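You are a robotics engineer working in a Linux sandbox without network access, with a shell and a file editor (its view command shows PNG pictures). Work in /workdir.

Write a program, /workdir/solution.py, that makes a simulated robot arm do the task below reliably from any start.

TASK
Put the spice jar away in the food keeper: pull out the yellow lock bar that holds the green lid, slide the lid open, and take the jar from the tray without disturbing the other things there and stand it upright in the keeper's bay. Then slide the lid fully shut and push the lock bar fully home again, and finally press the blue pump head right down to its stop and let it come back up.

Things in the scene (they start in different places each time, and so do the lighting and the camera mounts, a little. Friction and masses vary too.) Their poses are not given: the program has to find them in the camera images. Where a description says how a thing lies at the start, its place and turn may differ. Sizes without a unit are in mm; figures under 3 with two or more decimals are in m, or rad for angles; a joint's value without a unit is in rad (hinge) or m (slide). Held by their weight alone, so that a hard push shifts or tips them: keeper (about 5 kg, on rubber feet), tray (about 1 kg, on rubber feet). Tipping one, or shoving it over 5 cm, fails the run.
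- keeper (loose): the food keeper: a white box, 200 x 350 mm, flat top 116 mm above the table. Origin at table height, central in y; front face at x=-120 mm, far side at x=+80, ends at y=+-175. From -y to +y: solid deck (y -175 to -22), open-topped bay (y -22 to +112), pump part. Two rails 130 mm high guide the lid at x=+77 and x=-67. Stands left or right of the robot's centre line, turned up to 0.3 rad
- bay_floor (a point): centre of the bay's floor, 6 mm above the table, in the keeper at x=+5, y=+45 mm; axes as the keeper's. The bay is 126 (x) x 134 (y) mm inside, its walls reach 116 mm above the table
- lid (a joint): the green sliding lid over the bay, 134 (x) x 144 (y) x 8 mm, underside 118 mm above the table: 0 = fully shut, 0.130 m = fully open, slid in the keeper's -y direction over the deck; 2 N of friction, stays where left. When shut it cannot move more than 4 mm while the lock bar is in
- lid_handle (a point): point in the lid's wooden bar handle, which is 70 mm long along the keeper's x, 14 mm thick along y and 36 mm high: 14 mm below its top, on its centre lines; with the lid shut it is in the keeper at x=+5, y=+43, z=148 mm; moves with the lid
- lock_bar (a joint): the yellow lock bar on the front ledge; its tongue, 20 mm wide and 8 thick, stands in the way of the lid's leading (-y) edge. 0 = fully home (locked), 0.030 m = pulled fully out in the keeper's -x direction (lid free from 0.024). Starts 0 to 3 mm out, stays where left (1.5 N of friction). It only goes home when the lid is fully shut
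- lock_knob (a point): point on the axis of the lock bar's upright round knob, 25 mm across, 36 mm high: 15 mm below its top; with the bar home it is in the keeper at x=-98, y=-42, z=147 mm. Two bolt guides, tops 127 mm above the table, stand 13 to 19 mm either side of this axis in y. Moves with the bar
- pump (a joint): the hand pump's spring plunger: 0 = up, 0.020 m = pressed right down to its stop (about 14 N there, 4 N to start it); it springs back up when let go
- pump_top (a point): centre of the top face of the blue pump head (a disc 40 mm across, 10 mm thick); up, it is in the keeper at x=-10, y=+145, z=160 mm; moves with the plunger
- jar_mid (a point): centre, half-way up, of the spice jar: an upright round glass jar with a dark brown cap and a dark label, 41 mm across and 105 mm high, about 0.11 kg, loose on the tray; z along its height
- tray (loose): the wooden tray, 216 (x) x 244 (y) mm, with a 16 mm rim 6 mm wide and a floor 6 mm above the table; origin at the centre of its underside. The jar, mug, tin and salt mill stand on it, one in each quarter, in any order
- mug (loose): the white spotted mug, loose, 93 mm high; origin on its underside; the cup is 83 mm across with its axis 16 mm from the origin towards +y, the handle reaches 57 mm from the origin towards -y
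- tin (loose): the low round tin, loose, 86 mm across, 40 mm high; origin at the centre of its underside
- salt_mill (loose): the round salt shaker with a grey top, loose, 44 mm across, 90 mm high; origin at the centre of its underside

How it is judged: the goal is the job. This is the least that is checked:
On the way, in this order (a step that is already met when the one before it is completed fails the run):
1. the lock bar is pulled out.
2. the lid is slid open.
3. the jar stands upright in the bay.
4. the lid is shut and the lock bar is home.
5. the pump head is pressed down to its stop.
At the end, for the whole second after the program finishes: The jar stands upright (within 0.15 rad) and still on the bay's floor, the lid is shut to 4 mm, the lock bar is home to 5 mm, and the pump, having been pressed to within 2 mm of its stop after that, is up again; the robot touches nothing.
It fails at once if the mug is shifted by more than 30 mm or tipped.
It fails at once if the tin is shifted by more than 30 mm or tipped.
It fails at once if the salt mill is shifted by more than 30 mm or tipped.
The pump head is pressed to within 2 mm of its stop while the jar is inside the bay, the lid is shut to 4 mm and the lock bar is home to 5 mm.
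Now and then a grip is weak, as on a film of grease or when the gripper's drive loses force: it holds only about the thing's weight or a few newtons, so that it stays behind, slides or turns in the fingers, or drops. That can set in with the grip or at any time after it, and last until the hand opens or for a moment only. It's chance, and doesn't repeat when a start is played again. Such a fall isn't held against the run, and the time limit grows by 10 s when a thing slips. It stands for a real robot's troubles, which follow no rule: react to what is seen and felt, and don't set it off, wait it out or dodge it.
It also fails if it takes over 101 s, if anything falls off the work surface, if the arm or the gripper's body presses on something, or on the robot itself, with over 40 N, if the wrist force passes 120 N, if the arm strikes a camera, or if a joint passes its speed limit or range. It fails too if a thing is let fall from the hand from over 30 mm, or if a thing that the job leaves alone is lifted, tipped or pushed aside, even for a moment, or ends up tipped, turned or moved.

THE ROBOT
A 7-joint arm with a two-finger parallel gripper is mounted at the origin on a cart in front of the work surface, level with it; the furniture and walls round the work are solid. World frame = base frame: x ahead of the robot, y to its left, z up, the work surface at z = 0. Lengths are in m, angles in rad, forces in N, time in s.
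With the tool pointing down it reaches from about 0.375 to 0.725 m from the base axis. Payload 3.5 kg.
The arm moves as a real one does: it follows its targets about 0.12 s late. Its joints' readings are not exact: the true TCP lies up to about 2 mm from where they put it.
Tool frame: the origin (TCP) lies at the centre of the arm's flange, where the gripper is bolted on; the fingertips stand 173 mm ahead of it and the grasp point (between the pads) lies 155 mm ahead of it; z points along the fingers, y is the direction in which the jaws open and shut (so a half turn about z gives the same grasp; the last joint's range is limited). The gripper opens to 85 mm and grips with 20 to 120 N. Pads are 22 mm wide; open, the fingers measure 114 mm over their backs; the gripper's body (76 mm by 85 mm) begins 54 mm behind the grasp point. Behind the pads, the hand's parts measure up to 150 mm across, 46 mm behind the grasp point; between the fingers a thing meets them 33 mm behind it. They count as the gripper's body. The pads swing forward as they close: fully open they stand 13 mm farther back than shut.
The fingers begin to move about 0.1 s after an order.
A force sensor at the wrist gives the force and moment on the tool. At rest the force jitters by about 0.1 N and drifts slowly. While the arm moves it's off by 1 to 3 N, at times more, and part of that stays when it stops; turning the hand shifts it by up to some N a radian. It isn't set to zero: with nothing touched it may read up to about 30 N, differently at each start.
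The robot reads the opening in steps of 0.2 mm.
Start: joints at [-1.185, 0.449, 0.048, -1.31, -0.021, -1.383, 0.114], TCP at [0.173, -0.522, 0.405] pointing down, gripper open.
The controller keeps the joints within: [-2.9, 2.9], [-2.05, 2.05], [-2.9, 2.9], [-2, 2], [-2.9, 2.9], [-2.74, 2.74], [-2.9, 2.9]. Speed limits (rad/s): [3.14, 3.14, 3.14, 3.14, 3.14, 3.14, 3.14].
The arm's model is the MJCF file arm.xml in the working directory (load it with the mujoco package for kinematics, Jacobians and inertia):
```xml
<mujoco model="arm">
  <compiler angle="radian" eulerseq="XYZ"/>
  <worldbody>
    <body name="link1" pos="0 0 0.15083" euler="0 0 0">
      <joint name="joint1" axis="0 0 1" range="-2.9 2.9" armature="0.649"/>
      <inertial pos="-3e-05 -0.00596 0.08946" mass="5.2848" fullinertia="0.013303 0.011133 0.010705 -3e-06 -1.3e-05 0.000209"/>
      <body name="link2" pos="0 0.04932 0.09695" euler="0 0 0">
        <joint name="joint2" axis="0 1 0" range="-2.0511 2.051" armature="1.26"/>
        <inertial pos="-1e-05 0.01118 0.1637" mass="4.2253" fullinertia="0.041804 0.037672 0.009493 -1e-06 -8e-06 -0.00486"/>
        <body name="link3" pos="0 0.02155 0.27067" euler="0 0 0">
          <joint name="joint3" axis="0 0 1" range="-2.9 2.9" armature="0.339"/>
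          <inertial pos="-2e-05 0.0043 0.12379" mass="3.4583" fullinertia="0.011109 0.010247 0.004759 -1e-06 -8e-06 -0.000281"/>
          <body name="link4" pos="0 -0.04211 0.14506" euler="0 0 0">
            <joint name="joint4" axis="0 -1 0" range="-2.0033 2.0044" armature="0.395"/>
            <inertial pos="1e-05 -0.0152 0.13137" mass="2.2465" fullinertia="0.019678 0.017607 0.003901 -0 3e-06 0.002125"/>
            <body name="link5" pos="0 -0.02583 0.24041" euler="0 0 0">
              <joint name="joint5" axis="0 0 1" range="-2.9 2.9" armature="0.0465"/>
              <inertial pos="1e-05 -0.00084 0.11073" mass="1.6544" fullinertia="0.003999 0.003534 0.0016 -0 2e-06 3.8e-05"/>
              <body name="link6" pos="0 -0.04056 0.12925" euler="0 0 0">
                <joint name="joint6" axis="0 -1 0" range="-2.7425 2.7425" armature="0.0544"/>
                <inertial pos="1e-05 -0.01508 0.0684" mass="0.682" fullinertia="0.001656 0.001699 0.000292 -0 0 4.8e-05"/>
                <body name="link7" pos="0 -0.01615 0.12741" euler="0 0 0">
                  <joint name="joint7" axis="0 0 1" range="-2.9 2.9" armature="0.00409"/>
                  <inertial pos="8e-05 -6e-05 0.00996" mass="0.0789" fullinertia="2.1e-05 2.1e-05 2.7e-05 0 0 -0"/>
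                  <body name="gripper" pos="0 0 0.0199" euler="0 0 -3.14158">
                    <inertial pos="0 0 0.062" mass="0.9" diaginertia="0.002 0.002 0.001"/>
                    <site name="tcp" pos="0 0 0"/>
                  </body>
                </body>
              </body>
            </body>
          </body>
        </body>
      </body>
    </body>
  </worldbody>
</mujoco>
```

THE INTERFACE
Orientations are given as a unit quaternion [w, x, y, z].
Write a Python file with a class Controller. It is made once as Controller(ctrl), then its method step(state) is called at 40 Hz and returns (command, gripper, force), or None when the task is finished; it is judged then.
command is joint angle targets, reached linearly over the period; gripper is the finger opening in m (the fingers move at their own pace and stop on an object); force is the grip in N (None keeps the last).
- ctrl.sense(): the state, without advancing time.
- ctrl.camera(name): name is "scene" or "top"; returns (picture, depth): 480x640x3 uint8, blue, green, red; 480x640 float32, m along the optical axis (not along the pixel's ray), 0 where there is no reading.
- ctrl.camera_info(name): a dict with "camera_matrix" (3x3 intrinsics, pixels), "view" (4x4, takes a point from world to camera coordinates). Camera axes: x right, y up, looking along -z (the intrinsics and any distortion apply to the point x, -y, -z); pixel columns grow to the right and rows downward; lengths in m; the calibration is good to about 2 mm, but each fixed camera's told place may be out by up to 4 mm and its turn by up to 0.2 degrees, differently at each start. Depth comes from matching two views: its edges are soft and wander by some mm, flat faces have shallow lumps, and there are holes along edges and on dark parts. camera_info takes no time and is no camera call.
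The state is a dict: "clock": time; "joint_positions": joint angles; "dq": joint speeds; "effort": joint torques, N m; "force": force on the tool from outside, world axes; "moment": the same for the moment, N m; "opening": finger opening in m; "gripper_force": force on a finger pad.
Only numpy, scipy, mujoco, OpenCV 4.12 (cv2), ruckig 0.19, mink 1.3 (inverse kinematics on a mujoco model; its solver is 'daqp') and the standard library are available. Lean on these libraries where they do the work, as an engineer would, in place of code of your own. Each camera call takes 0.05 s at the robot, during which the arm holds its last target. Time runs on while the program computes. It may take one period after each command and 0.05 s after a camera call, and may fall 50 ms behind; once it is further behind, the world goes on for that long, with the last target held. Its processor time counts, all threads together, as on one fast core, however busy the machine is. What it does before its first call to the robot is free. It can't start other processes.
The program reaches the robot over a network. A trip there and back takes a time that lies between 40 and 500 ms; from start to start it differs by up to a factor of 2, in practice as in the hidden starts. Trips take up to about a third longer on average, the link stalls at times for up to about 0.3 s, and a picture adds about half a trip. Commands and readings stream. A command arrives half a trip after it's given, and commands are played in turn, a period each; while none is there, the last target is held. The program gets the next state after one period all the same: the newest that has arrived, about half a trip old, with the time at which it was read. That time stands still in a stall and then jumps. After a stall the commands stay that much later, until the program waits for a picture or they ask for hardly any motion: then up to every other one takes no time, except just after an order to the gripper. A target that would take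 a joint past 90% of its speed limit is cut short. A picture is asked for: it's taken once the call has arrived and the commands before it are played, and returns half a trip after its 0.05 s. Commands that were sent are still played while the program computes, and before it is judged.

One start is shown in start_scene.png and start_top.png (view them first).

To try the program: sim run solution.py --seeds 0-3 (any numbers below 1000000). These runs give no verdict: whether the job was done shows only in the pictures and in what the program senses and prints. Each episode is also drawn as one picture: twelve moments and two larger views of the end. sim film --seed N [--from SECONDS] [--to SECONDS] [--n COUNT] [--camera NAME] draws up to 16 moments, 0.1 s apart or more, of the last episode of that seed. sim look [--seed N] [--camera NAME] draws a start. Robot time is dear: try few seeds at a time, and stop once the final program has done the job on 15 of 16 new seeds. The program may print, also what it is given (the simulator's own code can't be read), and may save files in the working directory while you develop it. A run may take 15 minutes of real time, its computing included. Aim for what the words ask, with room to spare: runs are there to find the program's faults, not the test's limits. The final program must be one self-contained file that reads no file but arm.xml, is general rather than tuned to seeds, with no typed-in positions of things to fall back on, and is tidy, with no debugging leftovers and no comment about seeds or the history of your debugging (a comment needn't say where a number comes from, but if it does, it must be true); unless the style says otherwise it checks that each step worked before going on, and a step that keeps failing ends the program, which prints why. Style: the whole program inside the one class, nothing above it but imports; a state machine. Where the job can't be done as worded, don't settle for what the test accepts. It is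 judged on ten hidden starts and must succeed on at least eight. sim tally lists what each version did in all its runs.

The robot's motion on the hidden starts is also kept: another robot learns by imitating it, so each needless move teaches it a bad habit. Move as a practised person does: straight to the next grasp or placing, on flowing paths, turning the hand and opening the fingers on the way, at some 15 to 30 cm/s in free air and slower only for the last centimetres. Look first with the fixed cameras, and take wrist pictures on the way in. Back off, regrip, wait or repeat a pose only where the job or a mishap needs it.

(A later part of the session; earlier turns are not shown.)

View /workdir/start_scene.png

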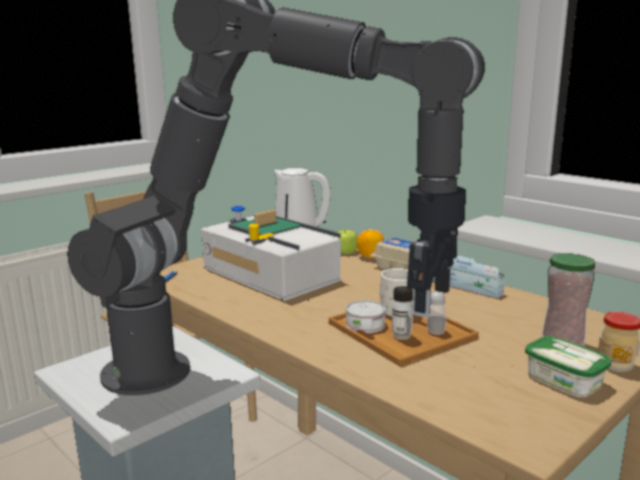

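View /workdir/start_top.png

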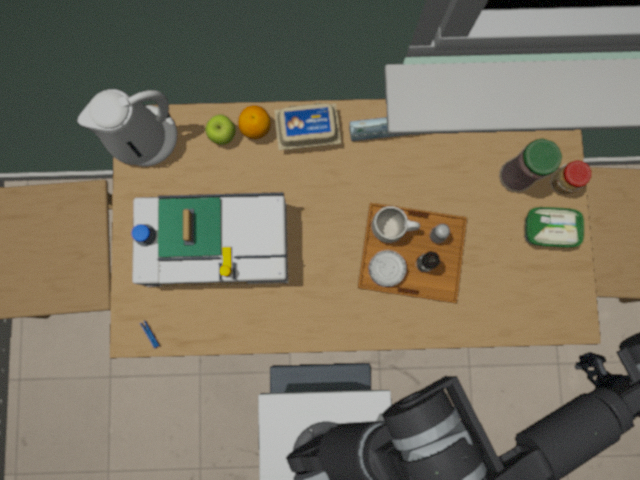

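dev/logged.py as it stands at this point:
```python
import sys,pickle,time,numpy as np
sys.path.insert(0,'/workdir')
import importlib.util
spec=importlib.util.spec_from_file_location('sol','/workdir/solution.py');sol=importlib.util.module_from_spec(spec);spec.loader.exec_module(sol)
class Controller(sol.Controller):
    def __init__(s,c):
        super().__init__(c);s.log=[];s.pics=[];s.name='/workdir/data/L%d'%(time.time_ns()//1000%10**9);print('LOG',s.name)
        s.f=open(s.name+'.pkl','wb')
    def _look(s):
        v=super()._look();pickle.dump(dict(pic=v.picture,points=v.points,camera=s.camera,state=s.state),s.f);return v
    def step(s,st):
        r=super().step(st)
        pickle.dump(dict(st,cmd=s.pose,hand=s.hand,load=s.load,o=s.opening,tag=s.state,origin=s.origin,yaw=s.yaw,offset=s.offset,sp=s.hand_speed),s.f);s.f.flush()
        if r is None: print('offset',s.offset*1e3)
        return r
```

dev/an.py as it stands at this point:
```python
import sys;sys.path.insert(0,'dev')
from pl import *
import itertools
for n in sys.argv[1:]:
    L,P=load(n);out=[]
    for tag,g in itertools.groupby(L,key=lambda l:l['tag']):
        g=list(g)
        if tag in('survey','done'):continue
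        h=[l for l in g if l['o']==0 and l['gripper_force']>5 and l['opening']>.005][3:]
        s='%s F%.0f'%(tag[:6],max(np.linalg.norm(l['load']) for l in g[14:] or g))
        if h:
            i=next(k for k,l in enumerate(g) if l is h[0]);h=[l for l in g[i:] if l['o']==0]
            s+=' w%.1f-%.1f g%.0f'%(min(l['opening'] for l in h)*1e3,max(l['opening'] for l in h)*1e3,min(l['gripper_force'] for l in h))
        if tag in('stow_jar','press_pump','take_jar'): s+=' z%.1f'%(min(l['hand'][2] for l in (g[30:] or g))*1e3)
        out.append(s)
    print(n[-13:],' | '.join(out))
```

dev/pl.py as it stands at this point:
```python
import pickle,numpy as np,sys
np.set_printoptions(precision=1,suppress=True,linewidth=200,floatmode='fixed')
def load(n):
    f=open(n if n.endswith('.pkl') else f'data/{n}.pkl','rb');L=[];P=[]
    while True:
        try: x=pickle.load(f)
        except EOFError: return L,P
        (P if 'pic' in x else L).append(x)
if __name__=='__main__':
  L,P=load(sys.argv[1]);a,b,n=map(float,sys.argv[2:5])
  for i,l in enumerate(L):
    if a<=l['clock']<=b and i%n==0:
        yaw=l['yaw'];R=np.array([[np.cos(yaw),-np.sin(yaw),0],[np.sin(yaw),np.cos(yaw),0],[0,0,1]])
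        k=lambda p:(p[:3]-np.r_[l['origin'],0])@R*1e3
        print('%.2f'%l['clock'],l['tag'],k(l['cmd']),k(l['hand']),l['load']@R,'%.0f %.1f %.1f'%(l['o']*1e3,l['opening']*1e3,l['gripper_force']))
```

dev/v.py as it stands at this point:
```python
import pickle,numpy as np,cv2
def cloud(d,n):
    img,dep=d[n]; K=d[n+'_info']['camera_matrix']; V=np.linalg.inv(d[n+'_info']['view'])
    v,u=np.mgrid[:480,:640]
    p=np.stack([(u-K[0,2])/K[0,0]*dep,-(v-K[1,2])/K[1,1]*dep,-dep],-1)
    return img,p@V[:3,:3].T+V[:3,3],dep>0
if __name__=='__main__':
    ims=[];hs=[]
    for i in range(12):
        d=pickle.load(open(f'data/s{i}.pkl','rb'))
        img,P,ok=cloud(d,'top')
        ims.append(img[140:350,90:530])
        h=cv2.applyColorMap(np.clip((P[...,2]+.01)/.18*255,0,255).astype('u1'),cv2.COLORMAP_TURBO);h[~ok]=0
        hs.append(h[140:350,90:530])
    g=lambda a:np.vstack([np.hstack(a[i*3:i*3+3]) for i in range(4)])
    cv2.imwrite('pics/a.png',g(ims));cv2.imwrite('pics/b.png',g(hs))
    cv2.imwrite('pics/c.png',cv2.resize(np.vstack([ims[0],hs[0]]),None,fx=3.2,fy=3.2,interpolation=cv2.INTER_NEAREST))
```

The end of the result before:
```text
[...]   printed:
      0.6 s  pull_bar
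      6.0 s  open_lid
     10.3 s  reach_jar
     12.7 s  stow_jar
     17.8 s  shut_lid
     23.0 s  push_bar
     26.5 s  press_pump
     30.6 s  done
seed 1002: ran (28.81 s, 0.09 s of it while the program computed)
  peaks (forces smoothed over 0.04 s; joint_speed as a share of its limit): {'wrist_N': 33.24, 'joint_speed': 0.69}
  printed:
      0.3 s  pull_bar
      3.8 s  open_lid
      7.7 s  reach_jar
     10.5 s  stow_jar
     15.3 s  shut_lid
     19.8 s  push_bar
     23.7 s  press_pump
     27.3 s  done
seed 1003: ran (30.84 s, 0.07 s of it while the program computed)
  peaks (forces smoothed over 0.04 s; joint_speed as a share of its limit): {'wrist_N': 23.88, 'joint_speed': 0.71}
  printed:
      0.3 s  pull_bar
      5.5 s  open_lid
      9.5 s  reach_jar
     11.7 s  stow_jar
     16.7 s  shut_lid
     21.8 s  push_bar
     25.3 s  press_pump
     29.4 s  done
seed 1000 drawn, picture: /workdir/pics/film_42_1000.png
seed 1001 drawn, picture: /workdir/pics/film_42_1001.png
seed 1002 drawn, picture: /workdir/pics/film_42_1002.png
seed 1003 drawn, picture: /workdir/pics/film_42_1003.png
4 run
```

```bash
cd /workdir; cat > dev/check.py <<'E'
import sys,subprocess,glob,cv2,numpy as np,os
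rows=[]
for a in sys.argv[1:]:
    seed,t=a.split(':');t=float(t)
    def film(cam,t0,t1):
        o=subprocess.run(f'sim film --seed {seed} --from {t0} --to {t1} --n 2 --camera {cam}',shell=True,capture_output=True,text=True).stdout
        return cv2.imread(o.split()[-1])
    f=cv2.imread(max(glob.glob(f'pics/film_*_{seed}.png'),key=os.path.getmtime))[675:]
    top=film('top',t+2.0,t+2.6);w=top.shape[1]//2 if top.shape[1]/top.shape[0]<3 else top.shape[0]*4//3;top=top[:,:w];h=top.shape[0]
    row=[cv2.resize(top[int(h*.27):int(h*.72),int(w*.13):int(w*.87)],(520,238),interpolation=cv2.INTER_CUBIC),cv2.resize(f[120:325,80:525],(520,238)),cv2.resize(f[110:350,750:1100],(347,238))]
    row=np.hstack(row);cv2.putText(row,seed,(4,18),0,.6,(0,255,255),2);rows.append(row)
cv2.imwrite('pics/a.png',np.vstack(rows));print(top.shape)
E
python dev/check.py 1000:14.9 1001:17.8 1002:15.3 1003:16.7
```

View /workdir/pics/a.png

```text
(450, 600, 3)
```

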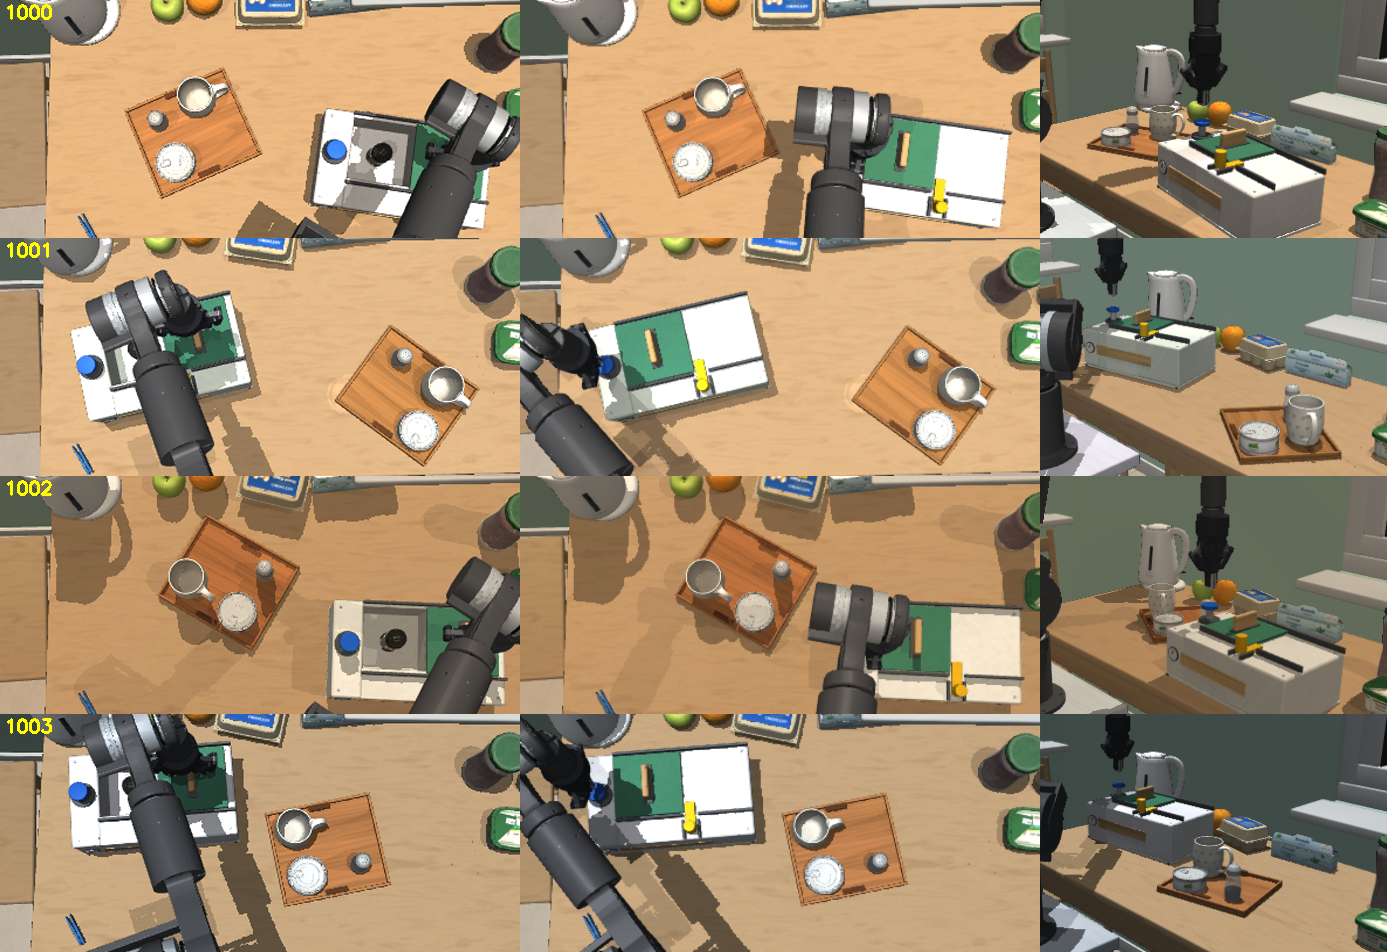

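```bash
cd /workdir; sim run solution.py --seeds 1004-1009 > data/r1.txt; grep -vE "drawn|printed|pull_bar$|open_lid$|reach_jar$|push_bar$|press_pump$|stow_jar$" data/r1.txt; python dev/check.py $(awk '/^seed [0-9]+:/{s=$2} /s  shut_lid/{t[s]=$1} END{for(k in t)print k t[k]}' data/r1.txt | sort)
```

View /workdir/pics/a.png

```text
seed 1004: ran (29.95 s, 0.08 s of it while the program computed)
  peaks (forces smoothed over 0.04 s; joint_speed as a share of its limit): {'wrist_N': 24.53, 'joint_speed': 0.71}
     16.1 s  shut_lid
     28.5 s  done
seed 1005: ran (30.72 s, 0.12 s of it while the program computed)
  peaks (forces smoothed over 0.04 s; joint_speed as a share of its limit): {'wrist_N': 25.58, 'joint_speed': 0.7}
     16.1 s  shut_lid
     29.2 s  done
seed 1006: ran (35.07 s, 0.18 s of it while the program computed)
  peaks (forces smoothed over 0.04 s; joint_speed as a share of its limit): {'wrist_N': 24.47, 'joint_speed': 0.77}
    stow_jar: the jar slipped out of the fingers
     12.4 s  step_back
     14.3 s  survey
     21.2 s  shut_lid
     33.6 s  done
seed 1007: ran (29.41 s, 0.12 s of it while the program computed)
  peaks (forces smoothed over 0.04 s; joint_speed as a share of its limit): {'wrist_N': 22.87, 'joint_speed': 0.71}
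     15.3 s  shut_lid
     28.0 s  done
seed 1008: ran (27.83 s, 0.05 s of it while the program computed)
  peaks (forces smoothed over 0.04 s; joint_speed as a share of its limit): {'wrist_N': 34.68, 'joint_speed': 0.81}
     14.8 s  shut_lid
     26.4 s  done
seed 1009: ran (33.02 s, 0.05 s of it while the program computed)
  peaks (forces smoothed over 0.04 s; joint_speed as a share of its limit): {'wrist_N': 23.61, 'joint_speed': 0.7}
    stow_jar: the jar touched down 5 mm off the expected height
     16.2 s  step_back
     19.0 s  survey
     19.2 s  shut_lid
     31.6 s  done
6 run
(450, 600, 3)
```

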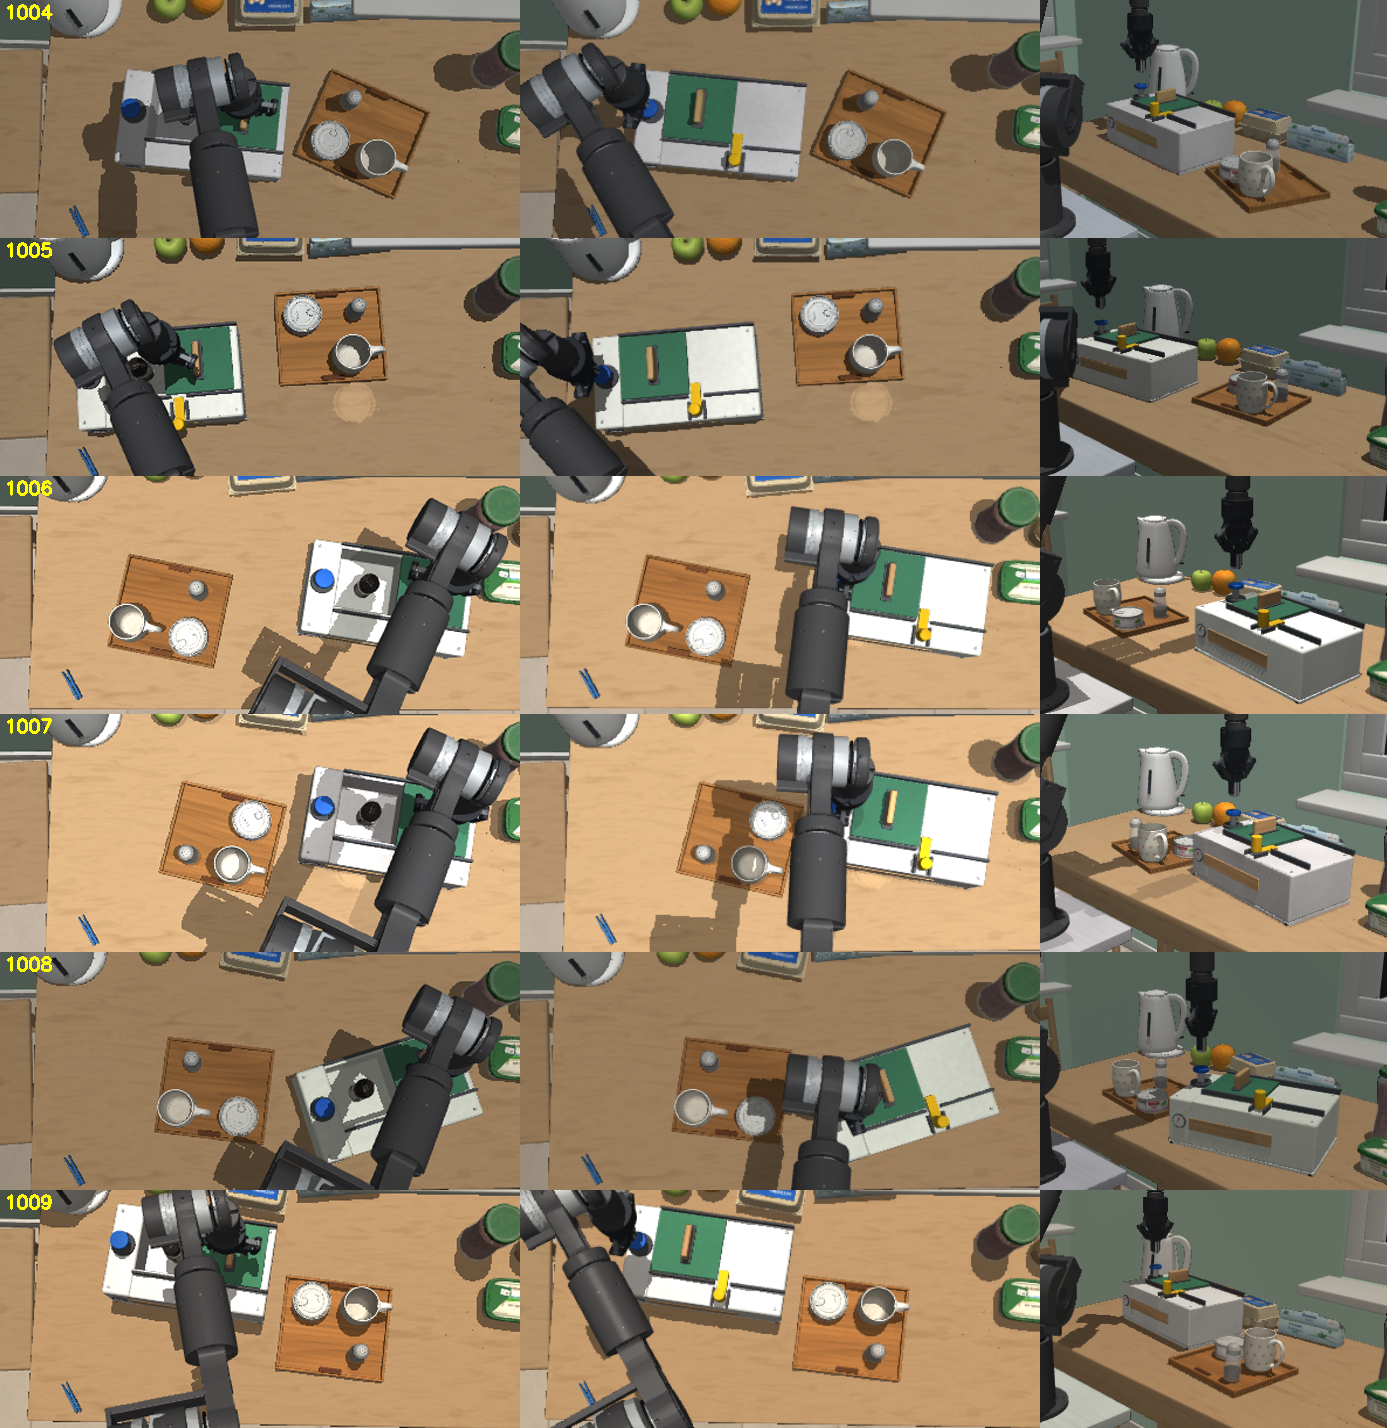

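```bash
cd /workdir; grep -A9 "seed 1009: ran" data/r1.txt; sim film --seed 1009 --from 12 --to 17 --n 12; sim film --seed 1006 --from 10.6 --to 13.4 --n 8; sim run dev/logged.py --seeds 1009 | tee data/r.txt; n=$(grep -o 'L[0-9]\+' data/r.txt); python dev/an.py $n; python dev/pl.py $n 14.8 16.8 3; ls -t pics | head -4
```

```text
seed 1009: ran (33.02 s, 0.05 s of it while the program computed)
  peaks (forces smoothed over 0.04 s; joint_speed as a share of its limit): {'wrist_N': 23.61, 'joint_speed': 0.7}
  printed:
      0.2 s  pull_bar
      5.2 s  open_lid
      9.2 s  reach_jar
     11.1 s  stow_jar
    stow_jar: the jar touched down 5 mm off the expected height
     16.2 s  step_back
     19.0 s  survey
picture: /workdir/pics/part_16_1009.png
picture: /workdir/pics/part_17_1006.png
seed 1009: ran (29.91 s, 0.07 s of it while the program computed)
  peaks (forces smoothed over 0.04 s; joint_speed as a share of its limit): {'wrist_N': 24.11, 'joint_speed': 0.7}
  printed:
    LOG /workdir/data/L843533706
      0.3 s  pull_bar
      5.3 s  open_lid
      9.3 s  reach_jar
     11.2 s  stow_jar
     15.9 s  shut_lid
     21.0 s  push_bar
     24.5 s  press_pump
     28.5 s  done
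    offset [0.69975383 1.32997862]
seed 1009 drawn, picture: /workdir/pics/film_49_1009.png
1 run
L843533706 pull_b F16 w23.9-23.9 g31 | open_l F17 w13.5-13.5 g33 | reach_ F2 | stow_j F15 w40.1-40.1 g22 z92.9 | shut_l F12 w13.5-13.5 g31 | push_b F16 w23.9-23.9 g32 | press_ F24 z158.9
14.95 stow_jar [  4.8  46.2 108.5] [  4.1  48.2 120.9] [-0.1  0.1  0.1] 0 40.1 21.6
15.01 stow_jar [  4.8  46.2 105.5] [  4.3  47.7 119.7] [-0.0  0.1  0.9] 0 40.1 21.6
15.07 stow_jar [  4.8  46.2 102.5] [  4.7  47.2 118.8] [ 0.1 -0.1  1.5] 0 40.1 21.6
15.15 stow_jar [ 4.8 46.2 99.5] [  4.9  46.8 116.4] [0.2 0.0 1.2] 0 40.1 21.6
15.24 stow_jar [ 4.8 46.2 96.5] [  4.8  46.5 112.7] [-0.2 -0.3  1.2] 0 40.1 21.6
15.32 stow_jar [ 4.8 46.2 93.5] [  4.8  46.3 109.2] [ 0.3 -0.1  0.7] 0 40.1 21.6
15.39 stow_jar [ 4.8 46.2 91.3] [  4.8  46.3 106.5] [ 0.3 -0.2  1.1] 0 40.1 21.6
15.47 stow_jar [ 4.8 46.2 91.0] [  4.8  46.3 103.4] [ 0.3 -0.7  1.0] 0 40.1 21.6
15.54 stow_jar [ 4.8 46.2 91.0] [  4.8  46.3 100.4] [ 0.3 -0.1  1.4] 0 40.1 21.6
15.60 stow_jar [ 4.8 46.2 91.0] [ 4.7 46.4 98.1] [0.5 0.2 0.7] 0 40.1 21.6
15.69 stow_jar [ 4.8 46.2 91.0] [ 4.7 46.4 94.4] [-0.1  0.1  0.9] 0 40.1 21.6
15.77 stow_jar [ 4.8 46.2 91.3] [ 4.7 46.4 93.1] [0.1 0.4 9.8] 55 40.1 22.5
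15.84 stow_jar [ 4.7 46.3 92.4] [ 4.8 46.5 93.1] [-1.0  0.3 12.5] 55 40.1 22.8
15.92 stow_jar [ 4.7 46.4 93.1] [ 4.9 46.5 93.0] [-1.3 -0.2 13.7] 55 40.1 23.0
15.99 shut_lid [ 4.7 46.4 93.5] [ 4.9 46.5 92.9] [ 0.1 -0.1  2.9] 55 41.6 0.0
16.06 shut_lid [ 4.7 46.4 96.5] [ 4.5 46.2 92.1] [ 0.2 -0.1  1.7] 55 50.9 0.0
16.13 shut_lid [  4.7  46.4 104.1] [ 4.4 46.2 92.1] [ 0.2 -0.0  1.7] 55 54.9 0.0
16.22 shut_lid [  4.7  46.4 116.6] [ 4.2 46.0 92.1] [0.4 0.3 1.8] 55 54.9 0.0
16.29 shut_lid [  4.7  46.4 132.2] [ 3.4 45.5 92.3] [ 0.3 -0.2  1.2] 55 54.9 0.0
16.37 shut_lid [  4.7  46.4 148.7] [ 3.0 45.3 96.4] [ 0.3 -0.1  1.0] 55 54.9 0.0
16.43 shut_lid [  4.7  46.4 165.2] [  3.5  45.5 103.6] [-0.2 -0.9  1.4] 55 54.9 0.0
16.52 shut_lid [  4.7  45.8 180.2] [  4.2  45.7 119.4] [-0.7  0.1  1.1] 55 54.9 0.0
16.59 shut_lid [  4.7  43.4 191.5] [  4.6  45.6 134.9] [-0.0 -0.1  1.7] 55 54.9 0.0
16.67 shut_lid [  4.7  38.2 197.8] [  4.8  45.5 151.2] [ 0.6 -0.0  1.5] 55 54.9 0.0
16.75 shut_lid [  4.7  30.2 199.8] [  5.1  45.3 168.8] [-0.4  0.5  3.5] 55 54.9 0.0
16.80 shut_lid [  4.7  19.7 200.0] [  5.0  45.1 178.2] [-0.4 -0.2  2.8] 55 54.9 0.0
film_49_1009.png
part_17_1006.png
part_16_1009.png
a.png
```

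View /workdir/pics/part_16_1009.png

View /workdir/pics/part_17_1006.png

```bash
cd /workdir; python - <<'E'
import sys,glob;sys.path.insert(0,'dev')
from pl import load
import numpy as np
for f in sorted(glob.glob('data/L*.pkl')):
    L,P=load(f)
    a=[l['load'][2] for l in L if l['tag']=='stow_jar' and l['o']==0 and .038<l['opening']<.041 and .1005<l['hand'][2]<.13 and l['cmd'][2]<l['hand'][2]-.005 and l['gripper_force']>10]
    b=[l['load'][2] for l in L if l['tag']=='press_pump' and .182<l['hand'][2]<.19 and l['cmd'][2]<l['hand'][2]-.005]
    if a: print(f, 'free-descent z load %.1f..%.1f'%(min(a),max(a)))
E
```

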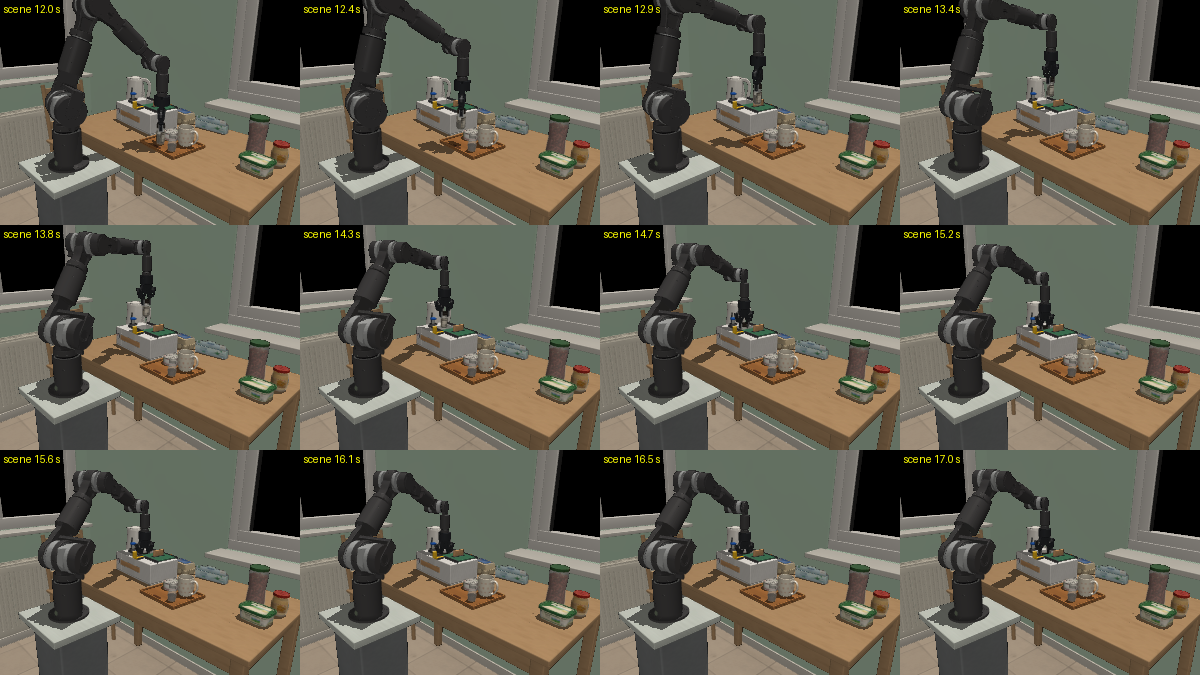

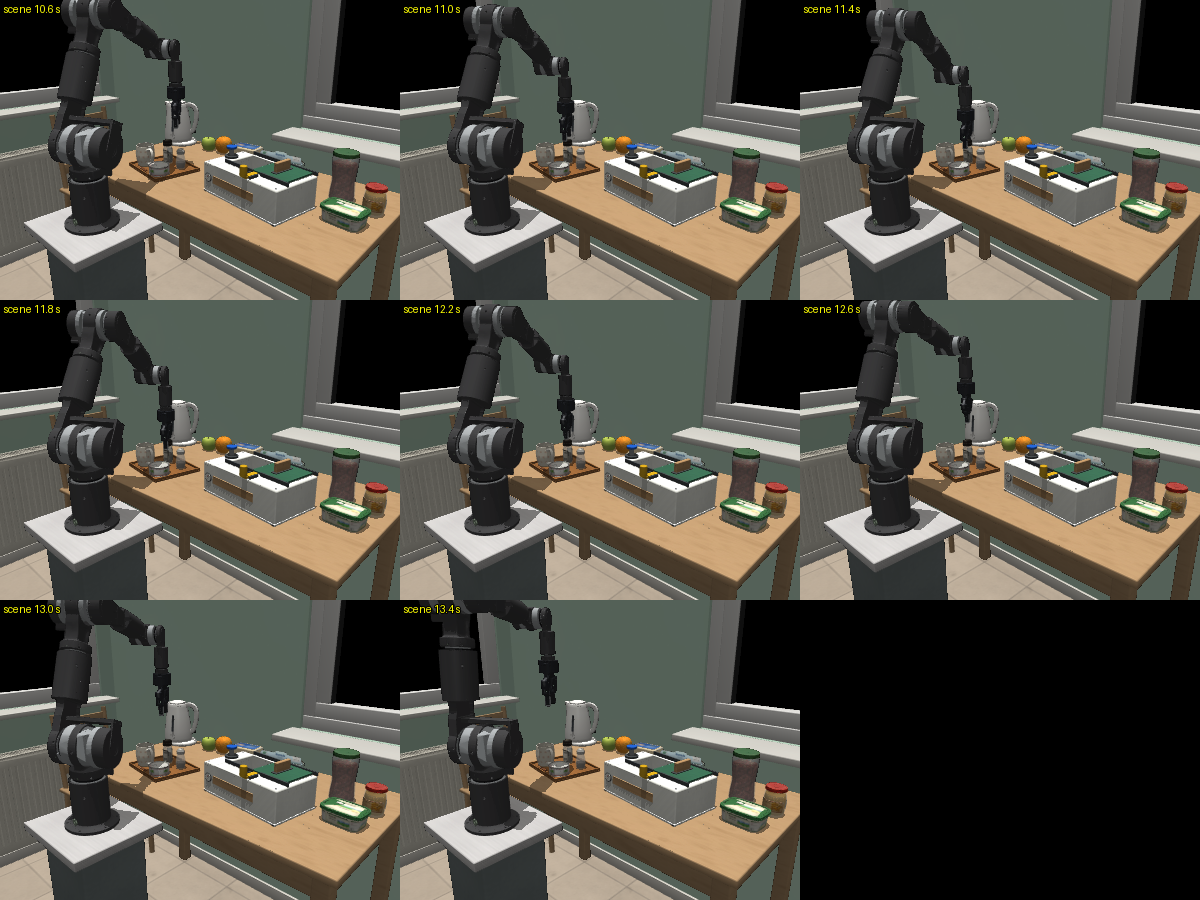

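```text
data/L156948124.pkl free-descent z load -1.1..1.6
data/L169157110.pkl free-descent z load -0.1..0.8
data/L188025794.pkl free-descent z load -0.1..0.8
data/L23753555.pkl free-descent z load -1.0..1.1
data/L257700957.pkl free-descent z load -0.8..0.8
data/L350622939.pkl free-descent z load 0.2..56.8
data/L450704535.pkl free-descent z load -1.6..-0.5
data/L451649410.pkl free-descent z load -0.7..0.1
data/L451676431.pkl free-descent z load -1.2..1.1
data/L452052731.pkl free-descent z load -1.3..0.1
data/L502652285.pkl free-descent z load -0.4..1.2
data/L542422347.pkl free-descent z load -0.4..0.7
data/L544432061.pkl free-descent z load -1.1..0.4
data/L544645555.pkl free-descent z load -1.1..0.1
data/L546328105.pkl free-descent z load -0.6..0.5
data/L64219144.pkl free-descent z load 0.5..1.1
data/L645368044.pkl free-descent z load -2.5..1.2
data/L714352340.pkl free-descent z load 0.0..55.6
data/L743555884.pkl free-descent z load 0.5..1.5
data/L831156203.pkl free-descent z load -0.6..1.4
data/L843533706.pkl free-descent z load 0.1..1.7
```

```bash
cd /workdir; sim run solution.py --seeds 1010-1015 > data/r2.txt; grep -vE "drawn|printed|pull_bar$|open_lid$|reach_jar$|push_bar$|press_pump$|stow_jar$" data/r2.txt; python dev/check.py $(awk '/^seed [0-9]+:/{s=$2} /s  shut_lid/{t[s]=$1} END{for(k in t)print k t[k]}' data/r2.txt | sort); sim tally solution.py
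```

View /workdir/pics/a.png

```text
seed 1010: ran (30.26 s, 0.07 s of it while the program computed)
  peaks (forces smoothed over 0.04 s; joint_speed as a share of its limit): {'wrist_N': 49.65, 'joint_speed': 0.69}
    stow_jar: the jar touched down 6 mm off the expected height
     14.6 s  step_back
     16.9 s  survey
     17.3 s  shut_lid
     28.8 s  done
seed 1011: ran (29.87 s, 0.08 s of it while the program computed)
  peaks (forces smoothed over 0.04 s; joint_speed as a share of its limit): {'wrist_N': 21.91, 'joint_speed': 0.72}
     16.2 s  shut_lid
     28.4 s  done
seed 1012: ran (30.94 s, 0.07 s of it while the program computed)
  peaks (forces smoothed over 0.04 s; joint_speed as a share of its limit): {'wrist_N': 21.18, 'joint_speed': 0.74}
     17.3 s  shut_lid
     29.5 s  done
seed 1013: ran (35.63 s, 0.07 s of it while the program computed)
  peaks (forces smoothed over 0.04 s; joint_speed as a share of its limit): {'wrist_N': 25.79, 'joint_speed': 0.79}
    stow_jar: the jar touched down 5 mm off the expected height
     19.3 s  step_back
     22.0 s  survey
     22.3 s  shut_lid
     34.2 s  done
seed 1014: ran (29.44 s, 0.05 s of it while the program computed)
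  peaks (forces smoothed over 0.04 s; joint_speed as a share of its limit): {'wrist_N': 35.33, 'joint_speed': 0.75}
     16.6 s  shut_lid
     28.0 s  done
seed 1015: ran (31.77 s)
  peaks (forces smoothed over 0.04 s; joint_speed as a share of its limit): {'wrist_N': 24.48, 'joint_speed': 0.8}
     17.2 s  shut_lid
     30.3 s  done
6 run
(450, 600, 3)
version 1, dev/cap.py: 12 runs, on seeds 0-11; peak wrist force 0 N, highest fall 0 mm, largest shift of a thing to be left alone 0 mm
version 2, dev/exp1.py: 1 runs, on seeds 0; peak wrist force 127 N, highest fall 0 mm, largest shift of a thing to be left alone 0 mm
version 3, dev/exp1.py: 1 runs, on seeds 0; peak wrist force 55 N, highest fall 0 mm, largest shift of a thing to be left alone 0 mm
version 4, dev/logged.py: 13 runs, on seeds 0-11,1009; peak wrist force 49 N, highest fall 0 mm, largest shift of a thing to be left alone 0 mm
version 5, dev/faults.py: 3 runs, on seeds 10,12-13; peak wrist force 100 N, highest fall 0 mm, largest shift of a thing to be left alone 0 mm
version 6, dev/faults.py: 2 runs, on seeds 9-10; peak wrist force 88 N, highest fall 0 mm, largest shift of a thing to be left alone 0 mm
version 7, dev/faults.py: 2 runs, on seeds 9-10; peak wrist force 36 N, highest fall 0 mm, largest shift of a thing to be left alone 0 mm
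version 8, dev/faults.py: 2 runs, on seeds 10,14; peak wrist force 33 N, highest fall 1 mm, largest shift of a thing to be left alone 0 mm
version 9, dev/faults.py: 1 runs, on seeds 10; peak wrist force 25 N, highest fall 0 mm, largest shift of a thing to be left alone 0 mm
version 10, dev/faults.py: 2 runs, on seeds 6,10; peak wrist force 25 N, highest fall 1 mm, largest shift of a thing to be left alone 0 mm
version 11, solution.py as it stands: 16 runs, on seeds 1000-1015; peak wrist force 50 N, highest fall 0 mm, largest shift of a thing to be left alone 0 mm
```

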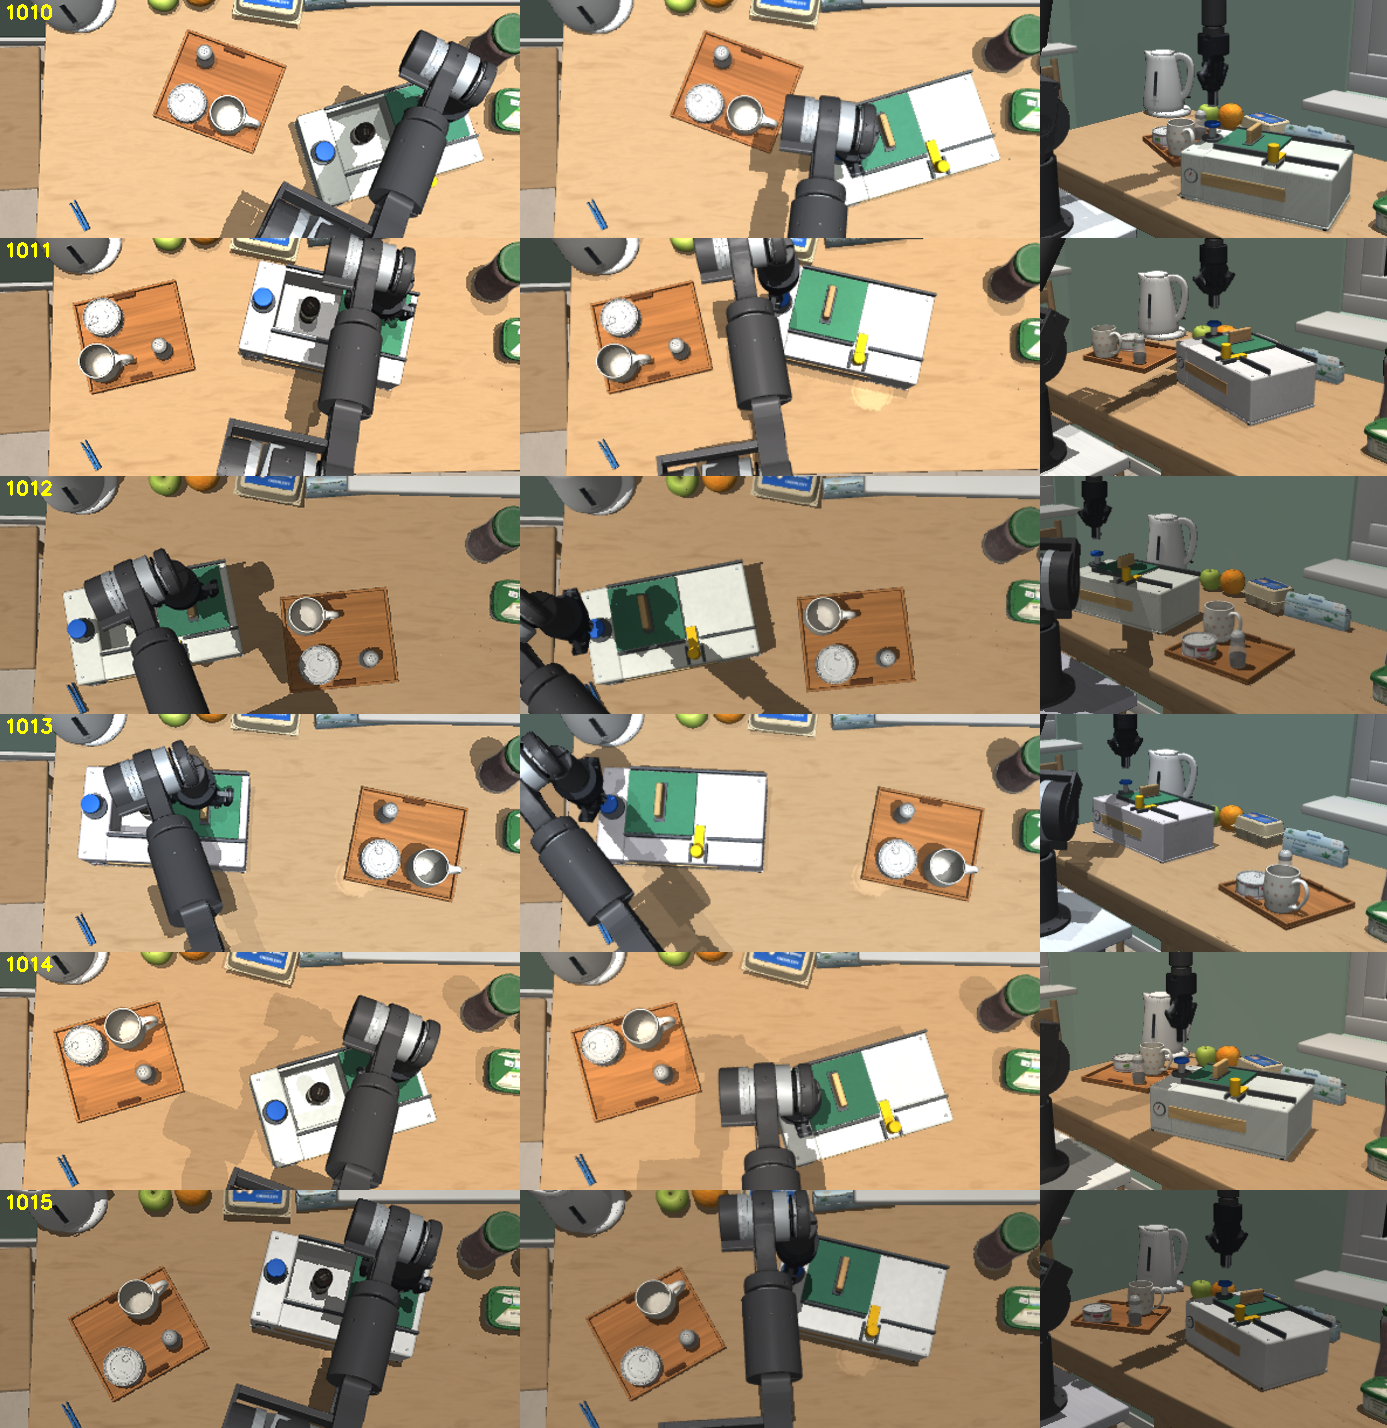

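```bash
cd /workdir; rm -rf data dev __pycache__; ls; grep -nE "seed|open\(|pickle|debug" solution.py; sim tally solution.py | tail -1
```

```text
arm.xml
pics
solution.py
start_scene.png
start_top.png
version 11, solution.py as it stands: 16 runs, on seeds 1000-1015; peak wrist force 50 N, highest fall 0 mm, largest shift of a thing to be left alone 0 mm
```

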